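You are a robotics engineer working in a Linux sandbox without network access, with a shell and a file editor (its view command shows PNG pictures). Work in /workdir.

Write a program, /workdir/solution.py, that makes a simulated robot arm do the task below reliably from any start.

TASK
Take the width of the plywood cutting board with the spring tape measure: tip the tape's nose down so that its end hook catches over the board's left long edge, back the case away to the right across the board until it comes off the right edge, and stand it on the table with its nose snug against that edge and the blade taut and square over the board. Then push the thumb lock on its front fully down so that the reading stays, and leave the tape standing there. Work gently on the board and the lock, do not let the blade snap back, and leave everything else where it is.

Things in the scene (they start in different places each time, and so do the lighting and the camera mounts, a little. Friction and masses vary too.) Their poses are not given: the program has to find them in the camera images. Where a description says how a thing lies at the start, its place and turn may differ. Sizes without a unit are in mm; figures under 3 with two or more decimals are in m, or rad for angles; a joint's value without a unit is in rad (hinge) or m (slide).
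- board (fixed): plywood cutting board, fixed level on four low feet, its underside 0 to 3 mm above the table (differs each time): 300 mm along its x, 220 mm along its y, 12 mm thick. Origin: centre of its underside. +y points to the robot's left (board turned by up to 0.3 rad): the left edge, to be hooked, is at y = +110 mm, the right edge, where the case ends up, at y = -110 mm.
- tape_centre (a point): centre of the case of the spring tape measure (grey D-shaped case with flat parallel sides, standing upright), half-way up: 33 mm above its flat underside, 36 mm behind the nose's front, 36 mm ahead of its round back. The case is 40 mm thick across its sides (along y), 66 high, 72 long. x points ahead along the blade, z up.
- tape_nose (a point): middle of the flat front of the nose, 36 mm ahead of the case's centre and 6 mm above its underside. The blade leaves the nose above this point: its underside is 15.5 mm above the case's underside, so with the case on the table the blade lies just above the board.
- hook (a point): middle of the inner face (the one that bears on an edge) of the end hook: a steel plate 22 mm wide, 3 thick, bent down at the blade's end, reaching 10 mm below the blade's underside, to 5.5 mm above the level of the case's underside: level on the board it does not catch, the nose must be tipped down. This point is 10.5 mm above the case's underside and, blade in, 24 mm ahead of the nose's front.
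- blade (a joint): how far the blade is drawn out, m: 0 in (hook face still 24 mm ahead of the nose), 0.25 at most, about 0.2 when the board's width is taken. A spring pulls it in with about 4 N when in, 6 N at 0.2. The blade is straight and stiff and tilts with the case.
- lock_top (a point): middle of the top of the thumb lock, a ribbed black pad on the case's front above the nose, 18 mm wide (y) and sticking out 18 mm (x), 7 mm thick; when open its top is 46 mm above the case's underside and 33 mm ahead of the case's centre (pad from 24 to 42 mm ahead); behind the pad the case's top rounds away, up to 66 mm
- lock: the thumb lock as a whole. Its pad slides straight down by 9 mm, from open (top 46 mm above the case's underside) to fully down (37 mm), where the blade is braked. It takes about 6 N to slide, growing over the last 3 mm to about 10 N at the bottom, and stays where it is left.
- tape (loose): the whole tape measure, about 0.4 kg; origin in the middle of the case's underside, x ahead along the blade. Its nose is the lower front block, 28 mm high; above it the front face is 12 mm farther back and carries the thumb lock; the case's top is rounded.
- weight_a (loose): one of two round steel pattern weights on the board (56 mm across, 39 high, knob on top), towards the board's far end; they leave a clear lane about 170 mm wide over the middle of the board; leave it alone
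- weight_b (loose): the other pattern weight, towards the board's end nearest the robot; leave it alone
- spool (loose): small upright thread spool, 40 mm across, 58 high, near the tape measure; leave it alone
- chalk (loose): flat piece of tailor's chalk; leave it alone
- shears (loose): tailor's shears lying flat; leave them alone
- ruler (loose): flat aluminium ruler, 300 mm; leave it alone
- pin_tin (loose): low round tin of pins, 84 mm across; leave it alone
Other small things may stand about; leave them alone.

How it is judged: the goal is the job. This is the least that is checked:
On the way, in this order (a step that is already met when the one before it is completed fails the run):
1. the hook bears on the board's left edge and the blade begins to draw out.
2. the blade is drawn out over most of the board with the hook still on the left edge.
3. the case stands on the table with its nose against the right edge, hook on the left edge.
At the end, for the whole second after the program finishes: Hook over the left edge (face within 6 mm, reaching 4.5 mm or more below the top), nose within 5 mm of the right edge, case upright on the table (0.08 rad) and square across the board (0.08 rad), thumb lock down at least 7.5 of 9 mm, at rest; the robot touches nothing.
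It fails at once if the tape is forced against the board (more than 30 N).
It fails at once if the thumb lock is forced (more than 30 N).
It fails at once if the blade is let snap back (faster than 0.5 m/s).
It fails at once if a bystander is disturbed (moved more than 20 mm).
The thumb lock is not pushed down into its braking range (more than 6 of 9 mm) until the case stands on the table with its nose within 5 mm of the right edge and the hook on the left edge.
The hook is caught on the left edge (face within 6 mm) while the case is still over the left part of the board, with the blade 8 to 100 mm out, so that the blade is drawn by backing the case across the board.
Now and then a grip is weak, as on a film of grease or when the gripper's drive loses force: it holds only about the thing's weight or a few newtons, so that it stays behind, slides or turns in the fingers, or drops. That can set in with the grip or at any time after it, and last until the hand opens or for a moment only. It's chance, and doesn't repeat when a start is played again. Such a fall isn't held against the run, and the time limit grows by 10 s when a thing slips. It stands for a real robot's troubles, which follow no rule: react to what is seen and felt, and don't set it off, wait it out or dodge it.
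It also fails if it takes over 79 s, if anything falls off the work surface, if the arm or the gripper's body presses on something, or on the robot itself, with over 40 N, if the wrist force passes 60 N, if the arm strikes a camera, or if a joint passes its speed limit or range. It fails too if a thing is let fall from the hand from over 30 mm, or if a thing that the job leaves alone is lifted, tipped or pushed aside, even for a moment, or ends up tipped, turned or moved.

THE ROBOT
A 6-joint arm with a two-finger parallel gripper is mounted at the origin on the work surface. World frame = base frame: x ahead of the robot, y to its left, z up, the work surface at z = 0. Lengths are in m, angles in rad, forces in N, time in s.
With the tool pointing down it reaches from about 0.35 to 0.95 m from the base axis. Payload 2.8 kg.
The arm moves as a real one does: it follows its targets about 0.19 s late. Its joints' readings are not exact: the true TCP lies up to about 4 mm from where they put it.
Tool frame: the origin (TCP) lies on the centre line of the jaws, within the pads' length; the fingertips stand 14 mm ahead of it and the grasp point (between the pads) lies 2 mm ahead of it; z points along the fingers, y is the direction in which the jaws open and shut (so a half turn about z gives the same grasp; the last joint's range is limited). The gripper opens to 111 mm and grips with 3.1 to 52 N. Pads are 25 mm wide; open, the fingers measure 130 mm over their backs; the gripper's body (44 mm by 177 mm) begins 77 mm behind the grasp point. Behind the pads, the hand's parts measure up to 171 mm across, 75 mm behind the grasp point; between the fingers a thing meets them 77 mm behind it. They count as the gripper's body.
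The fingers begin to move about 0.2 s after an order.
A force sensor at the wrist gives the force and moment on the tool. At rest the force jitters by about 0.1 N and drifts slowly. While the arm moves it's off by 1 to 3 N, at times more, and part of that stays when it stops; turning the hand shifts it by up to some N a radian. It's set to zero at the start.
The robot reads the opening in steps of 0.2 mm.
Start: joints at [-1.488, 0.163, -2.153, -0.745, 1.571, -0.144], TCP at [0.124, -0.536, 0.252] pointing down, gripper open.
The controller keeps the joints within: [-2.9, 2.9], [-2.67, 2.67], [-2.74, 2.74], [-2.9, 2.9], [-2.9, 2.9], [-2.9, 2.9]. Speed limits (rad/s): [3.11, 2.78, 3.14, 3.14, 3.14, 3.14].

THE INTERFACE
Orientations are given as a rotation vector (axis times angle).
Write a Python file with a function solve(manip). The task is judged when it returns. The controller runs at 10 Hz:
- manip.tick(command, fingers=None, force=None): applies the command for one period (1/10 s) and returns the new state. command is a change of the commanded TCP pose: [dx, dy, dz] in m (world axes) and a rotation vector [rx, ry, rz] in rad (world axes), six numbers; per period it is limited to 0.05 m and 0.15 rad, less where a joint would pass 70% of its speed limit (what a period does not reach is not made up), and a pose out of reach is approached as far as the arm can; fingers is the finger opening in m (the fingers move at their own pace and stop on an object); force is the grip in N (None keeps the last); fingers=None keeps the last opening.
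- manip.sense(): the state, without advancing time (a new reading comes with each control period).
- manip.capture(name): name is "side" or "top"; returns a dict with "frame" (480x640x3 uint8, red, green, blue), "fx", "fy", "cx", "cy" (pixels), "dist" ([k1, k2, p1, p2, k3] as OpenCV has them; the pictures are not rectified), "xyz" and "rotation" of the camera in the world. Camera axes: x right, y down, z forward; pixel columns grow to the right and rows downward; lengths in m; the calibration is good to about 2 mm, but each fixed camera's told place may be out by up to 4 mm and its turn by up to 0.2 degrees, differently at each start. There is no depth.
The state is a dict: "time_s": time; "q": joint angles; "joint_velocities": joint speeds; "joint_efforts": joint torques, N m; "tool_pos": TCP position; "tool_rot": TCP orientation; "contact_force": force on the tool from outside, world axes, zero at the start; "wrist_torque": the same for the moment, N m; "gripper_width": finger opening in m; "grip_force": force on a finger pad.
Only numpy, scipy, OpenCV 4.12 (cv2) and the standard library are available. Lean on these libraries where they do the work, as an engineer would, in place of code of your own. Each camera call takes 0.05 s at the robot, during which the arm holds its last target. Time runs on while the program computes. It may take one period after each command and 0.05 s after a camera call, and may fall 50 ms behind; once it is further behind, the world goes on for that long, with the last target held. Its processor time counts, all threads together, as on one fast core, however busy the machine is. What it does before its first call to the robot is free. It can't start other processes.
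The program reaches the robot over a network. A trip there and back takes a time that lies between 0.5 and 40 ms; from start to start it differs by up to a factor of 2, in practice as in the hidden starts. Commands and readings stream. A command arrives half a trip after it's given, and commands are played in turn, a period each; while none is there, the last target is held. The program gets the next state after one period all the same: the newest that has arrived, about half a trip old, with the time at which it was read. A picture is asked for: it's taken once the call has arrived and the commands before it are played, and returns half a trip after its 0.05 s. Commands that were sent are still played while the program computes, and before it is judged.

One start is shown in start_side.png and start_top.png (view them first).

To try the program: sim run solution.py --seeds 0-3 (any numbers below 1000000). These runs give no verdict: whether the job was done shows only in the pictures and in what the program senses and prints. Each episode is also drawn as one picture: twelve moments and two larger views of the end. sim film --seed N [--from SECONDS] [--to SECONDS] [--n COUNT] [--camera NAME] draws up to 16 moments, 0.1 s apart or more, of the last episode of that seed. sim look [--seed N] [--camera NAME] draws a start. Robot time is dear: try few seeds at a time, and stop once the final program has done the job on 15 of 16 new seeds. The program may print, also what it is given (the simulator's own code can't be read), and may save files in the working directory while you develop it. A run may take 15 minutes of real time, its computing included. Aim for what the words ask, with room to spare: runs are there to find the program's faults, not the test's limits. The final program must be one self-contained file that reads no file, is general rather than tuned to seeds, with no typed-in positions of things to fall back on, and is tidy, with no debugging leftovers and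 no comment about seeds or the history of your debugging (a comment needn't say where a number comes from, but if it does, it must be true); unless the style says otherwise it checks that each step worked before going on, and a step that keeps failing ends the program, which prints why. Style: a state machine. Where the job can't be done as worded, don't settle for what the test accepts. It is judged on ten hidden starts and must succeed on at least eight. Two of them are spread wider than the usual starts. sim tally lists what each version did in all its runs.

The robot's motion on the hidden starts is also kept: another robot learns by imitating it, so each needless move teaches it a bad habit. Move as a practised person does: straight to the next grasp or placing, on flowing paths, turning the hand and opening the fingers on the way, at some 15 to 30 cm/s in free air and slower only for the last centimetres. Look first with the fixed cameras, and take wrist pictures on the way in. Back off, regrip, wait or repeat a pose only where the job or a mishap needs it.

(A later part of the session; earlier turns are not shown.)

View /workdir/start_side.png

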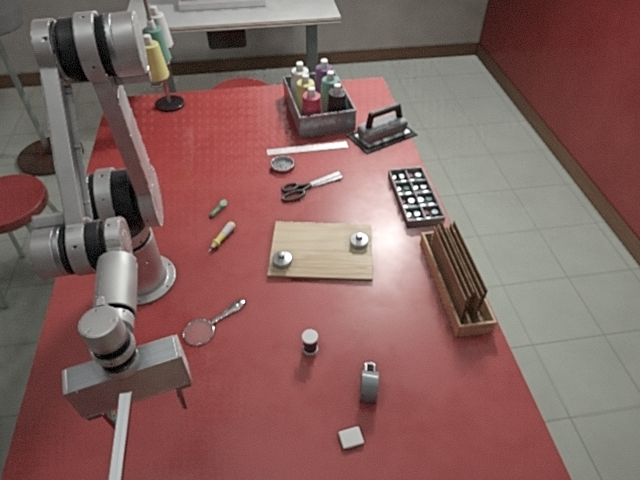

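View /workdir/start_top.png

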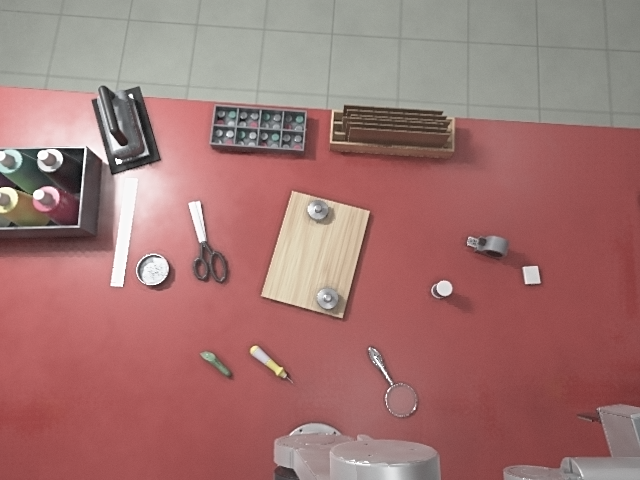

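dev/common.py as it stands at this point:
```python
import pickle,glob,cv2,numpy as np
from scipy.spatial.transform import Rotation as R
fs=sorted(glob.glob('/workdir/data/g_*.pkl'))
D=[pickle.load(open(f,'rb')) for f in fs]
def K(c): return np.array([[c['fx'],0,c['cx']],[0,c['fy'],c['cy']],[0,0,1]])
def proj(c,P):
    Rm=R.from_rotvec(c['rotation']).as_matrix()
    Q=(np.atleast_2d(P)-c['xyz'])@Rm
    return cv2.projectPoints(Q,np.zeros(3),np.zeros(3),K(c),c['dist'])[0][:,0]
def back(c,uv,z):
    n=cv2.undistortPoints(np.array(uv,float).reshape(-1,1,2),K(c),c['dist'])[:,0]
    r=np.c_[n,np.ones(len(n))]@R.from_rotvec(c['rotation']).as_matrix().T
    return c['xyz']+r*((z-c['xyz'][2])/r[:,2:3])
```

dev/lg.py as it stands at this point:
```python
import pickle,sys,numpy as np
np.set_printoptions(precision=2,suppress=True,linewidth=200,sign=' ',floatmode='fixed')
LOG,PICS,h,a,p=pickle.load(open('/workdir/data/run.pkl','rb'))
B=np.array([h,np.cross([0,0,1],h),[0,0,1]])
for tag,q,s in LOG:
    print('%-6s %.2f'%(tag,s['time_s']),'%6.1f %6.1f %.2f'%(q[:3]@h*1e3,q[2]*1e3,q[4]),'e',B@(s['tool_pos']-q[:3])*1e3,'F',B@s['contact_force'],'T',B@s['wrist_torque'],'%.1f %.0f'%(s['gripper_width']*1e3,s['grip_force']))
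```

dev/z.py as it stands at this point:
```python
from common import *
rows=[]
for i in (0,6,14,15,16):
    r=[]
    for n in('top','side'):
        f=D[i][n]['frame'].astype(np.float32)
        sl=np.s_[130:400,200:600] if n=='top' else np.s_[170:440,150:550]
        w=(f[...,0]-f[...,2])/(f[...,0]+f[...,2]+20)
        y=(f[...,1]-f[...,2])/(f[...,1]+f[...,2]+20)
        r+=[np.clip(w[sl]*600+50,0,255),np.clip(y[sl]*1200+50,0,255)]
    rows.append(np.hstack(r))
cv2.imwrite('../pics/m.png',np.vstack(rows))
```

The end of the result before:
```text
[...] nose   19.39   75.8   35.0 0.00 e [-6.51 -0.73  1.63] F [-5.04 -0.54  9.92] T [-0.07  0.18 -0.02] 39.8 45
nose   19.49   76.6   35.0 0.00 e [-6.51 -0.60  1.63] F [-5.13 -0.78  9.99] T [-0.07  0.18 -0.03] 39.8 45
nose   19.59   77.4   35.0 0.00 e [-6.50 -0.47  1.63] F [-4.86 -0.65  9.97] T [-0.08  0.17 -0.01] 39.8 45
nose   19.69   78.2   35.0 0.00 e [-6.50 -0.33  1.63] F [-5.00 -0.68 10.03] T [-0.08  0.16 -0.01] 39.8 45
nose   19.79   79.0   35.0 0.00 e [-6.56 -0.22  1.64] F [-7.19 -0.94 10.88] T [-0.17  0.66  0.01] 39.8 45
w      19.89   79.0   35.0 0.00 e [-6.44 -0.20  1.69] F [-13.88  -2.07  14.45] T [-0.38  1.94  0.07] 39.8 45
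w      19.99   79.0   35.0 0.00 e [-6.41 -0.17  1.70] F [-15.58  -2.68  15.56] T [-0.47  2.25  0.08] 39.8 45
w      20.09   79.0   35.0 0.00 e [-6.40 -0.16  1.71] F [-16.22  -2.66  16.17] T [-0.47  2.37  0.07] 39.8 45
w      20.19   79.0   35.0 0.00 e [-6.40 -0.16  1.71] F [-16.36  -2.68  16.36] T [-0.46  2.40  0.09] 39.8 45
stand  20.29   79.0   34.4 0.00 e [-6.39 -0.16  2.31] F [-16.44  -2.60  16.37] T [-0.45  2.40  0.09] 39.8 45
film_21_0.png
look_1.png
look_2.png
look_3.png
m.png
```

View /workdir/pics/film_21_0.png

```bash
cd /workdir/dev; cp ../data/run.pkl ../data/run0.pkl; cat > pv.py <<'E'
from common import *
LOG,PICS,h,a,p=pickle.load(open('/workdir/data/run.pkl','rb'))
ims=[]
for k,(c,s) in PICS.items():
    if k=='start':continue
    for n in('top','side'):
        u,v=proj(c[n],s['tool_pos'])[0].astype(int)
        im=cv2.resize(cv2.getRectSubPix(np.ascontiguousarray(c[n]['frame'][...,::-1]),(120,120),(int(u),int(v))),None,fx=4,fy=4,interpolation=cv2.INTER_CUBIC)
        cv2.putText(im,k,(5,20),0,.7,(0,255,0),2);cv2.circle(im,(240,240),3,(0,255,0));ims.append(im)
while len(ims)%4: ims.append(ims[0]*0)
cv2.imwrite('../pics/m.png',np.vstack([np.hstack(ims[i:i+4]) for i in range(0,len(ims),4)]))
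E
python3 pv.py
```

View /workdir/pics/m.png

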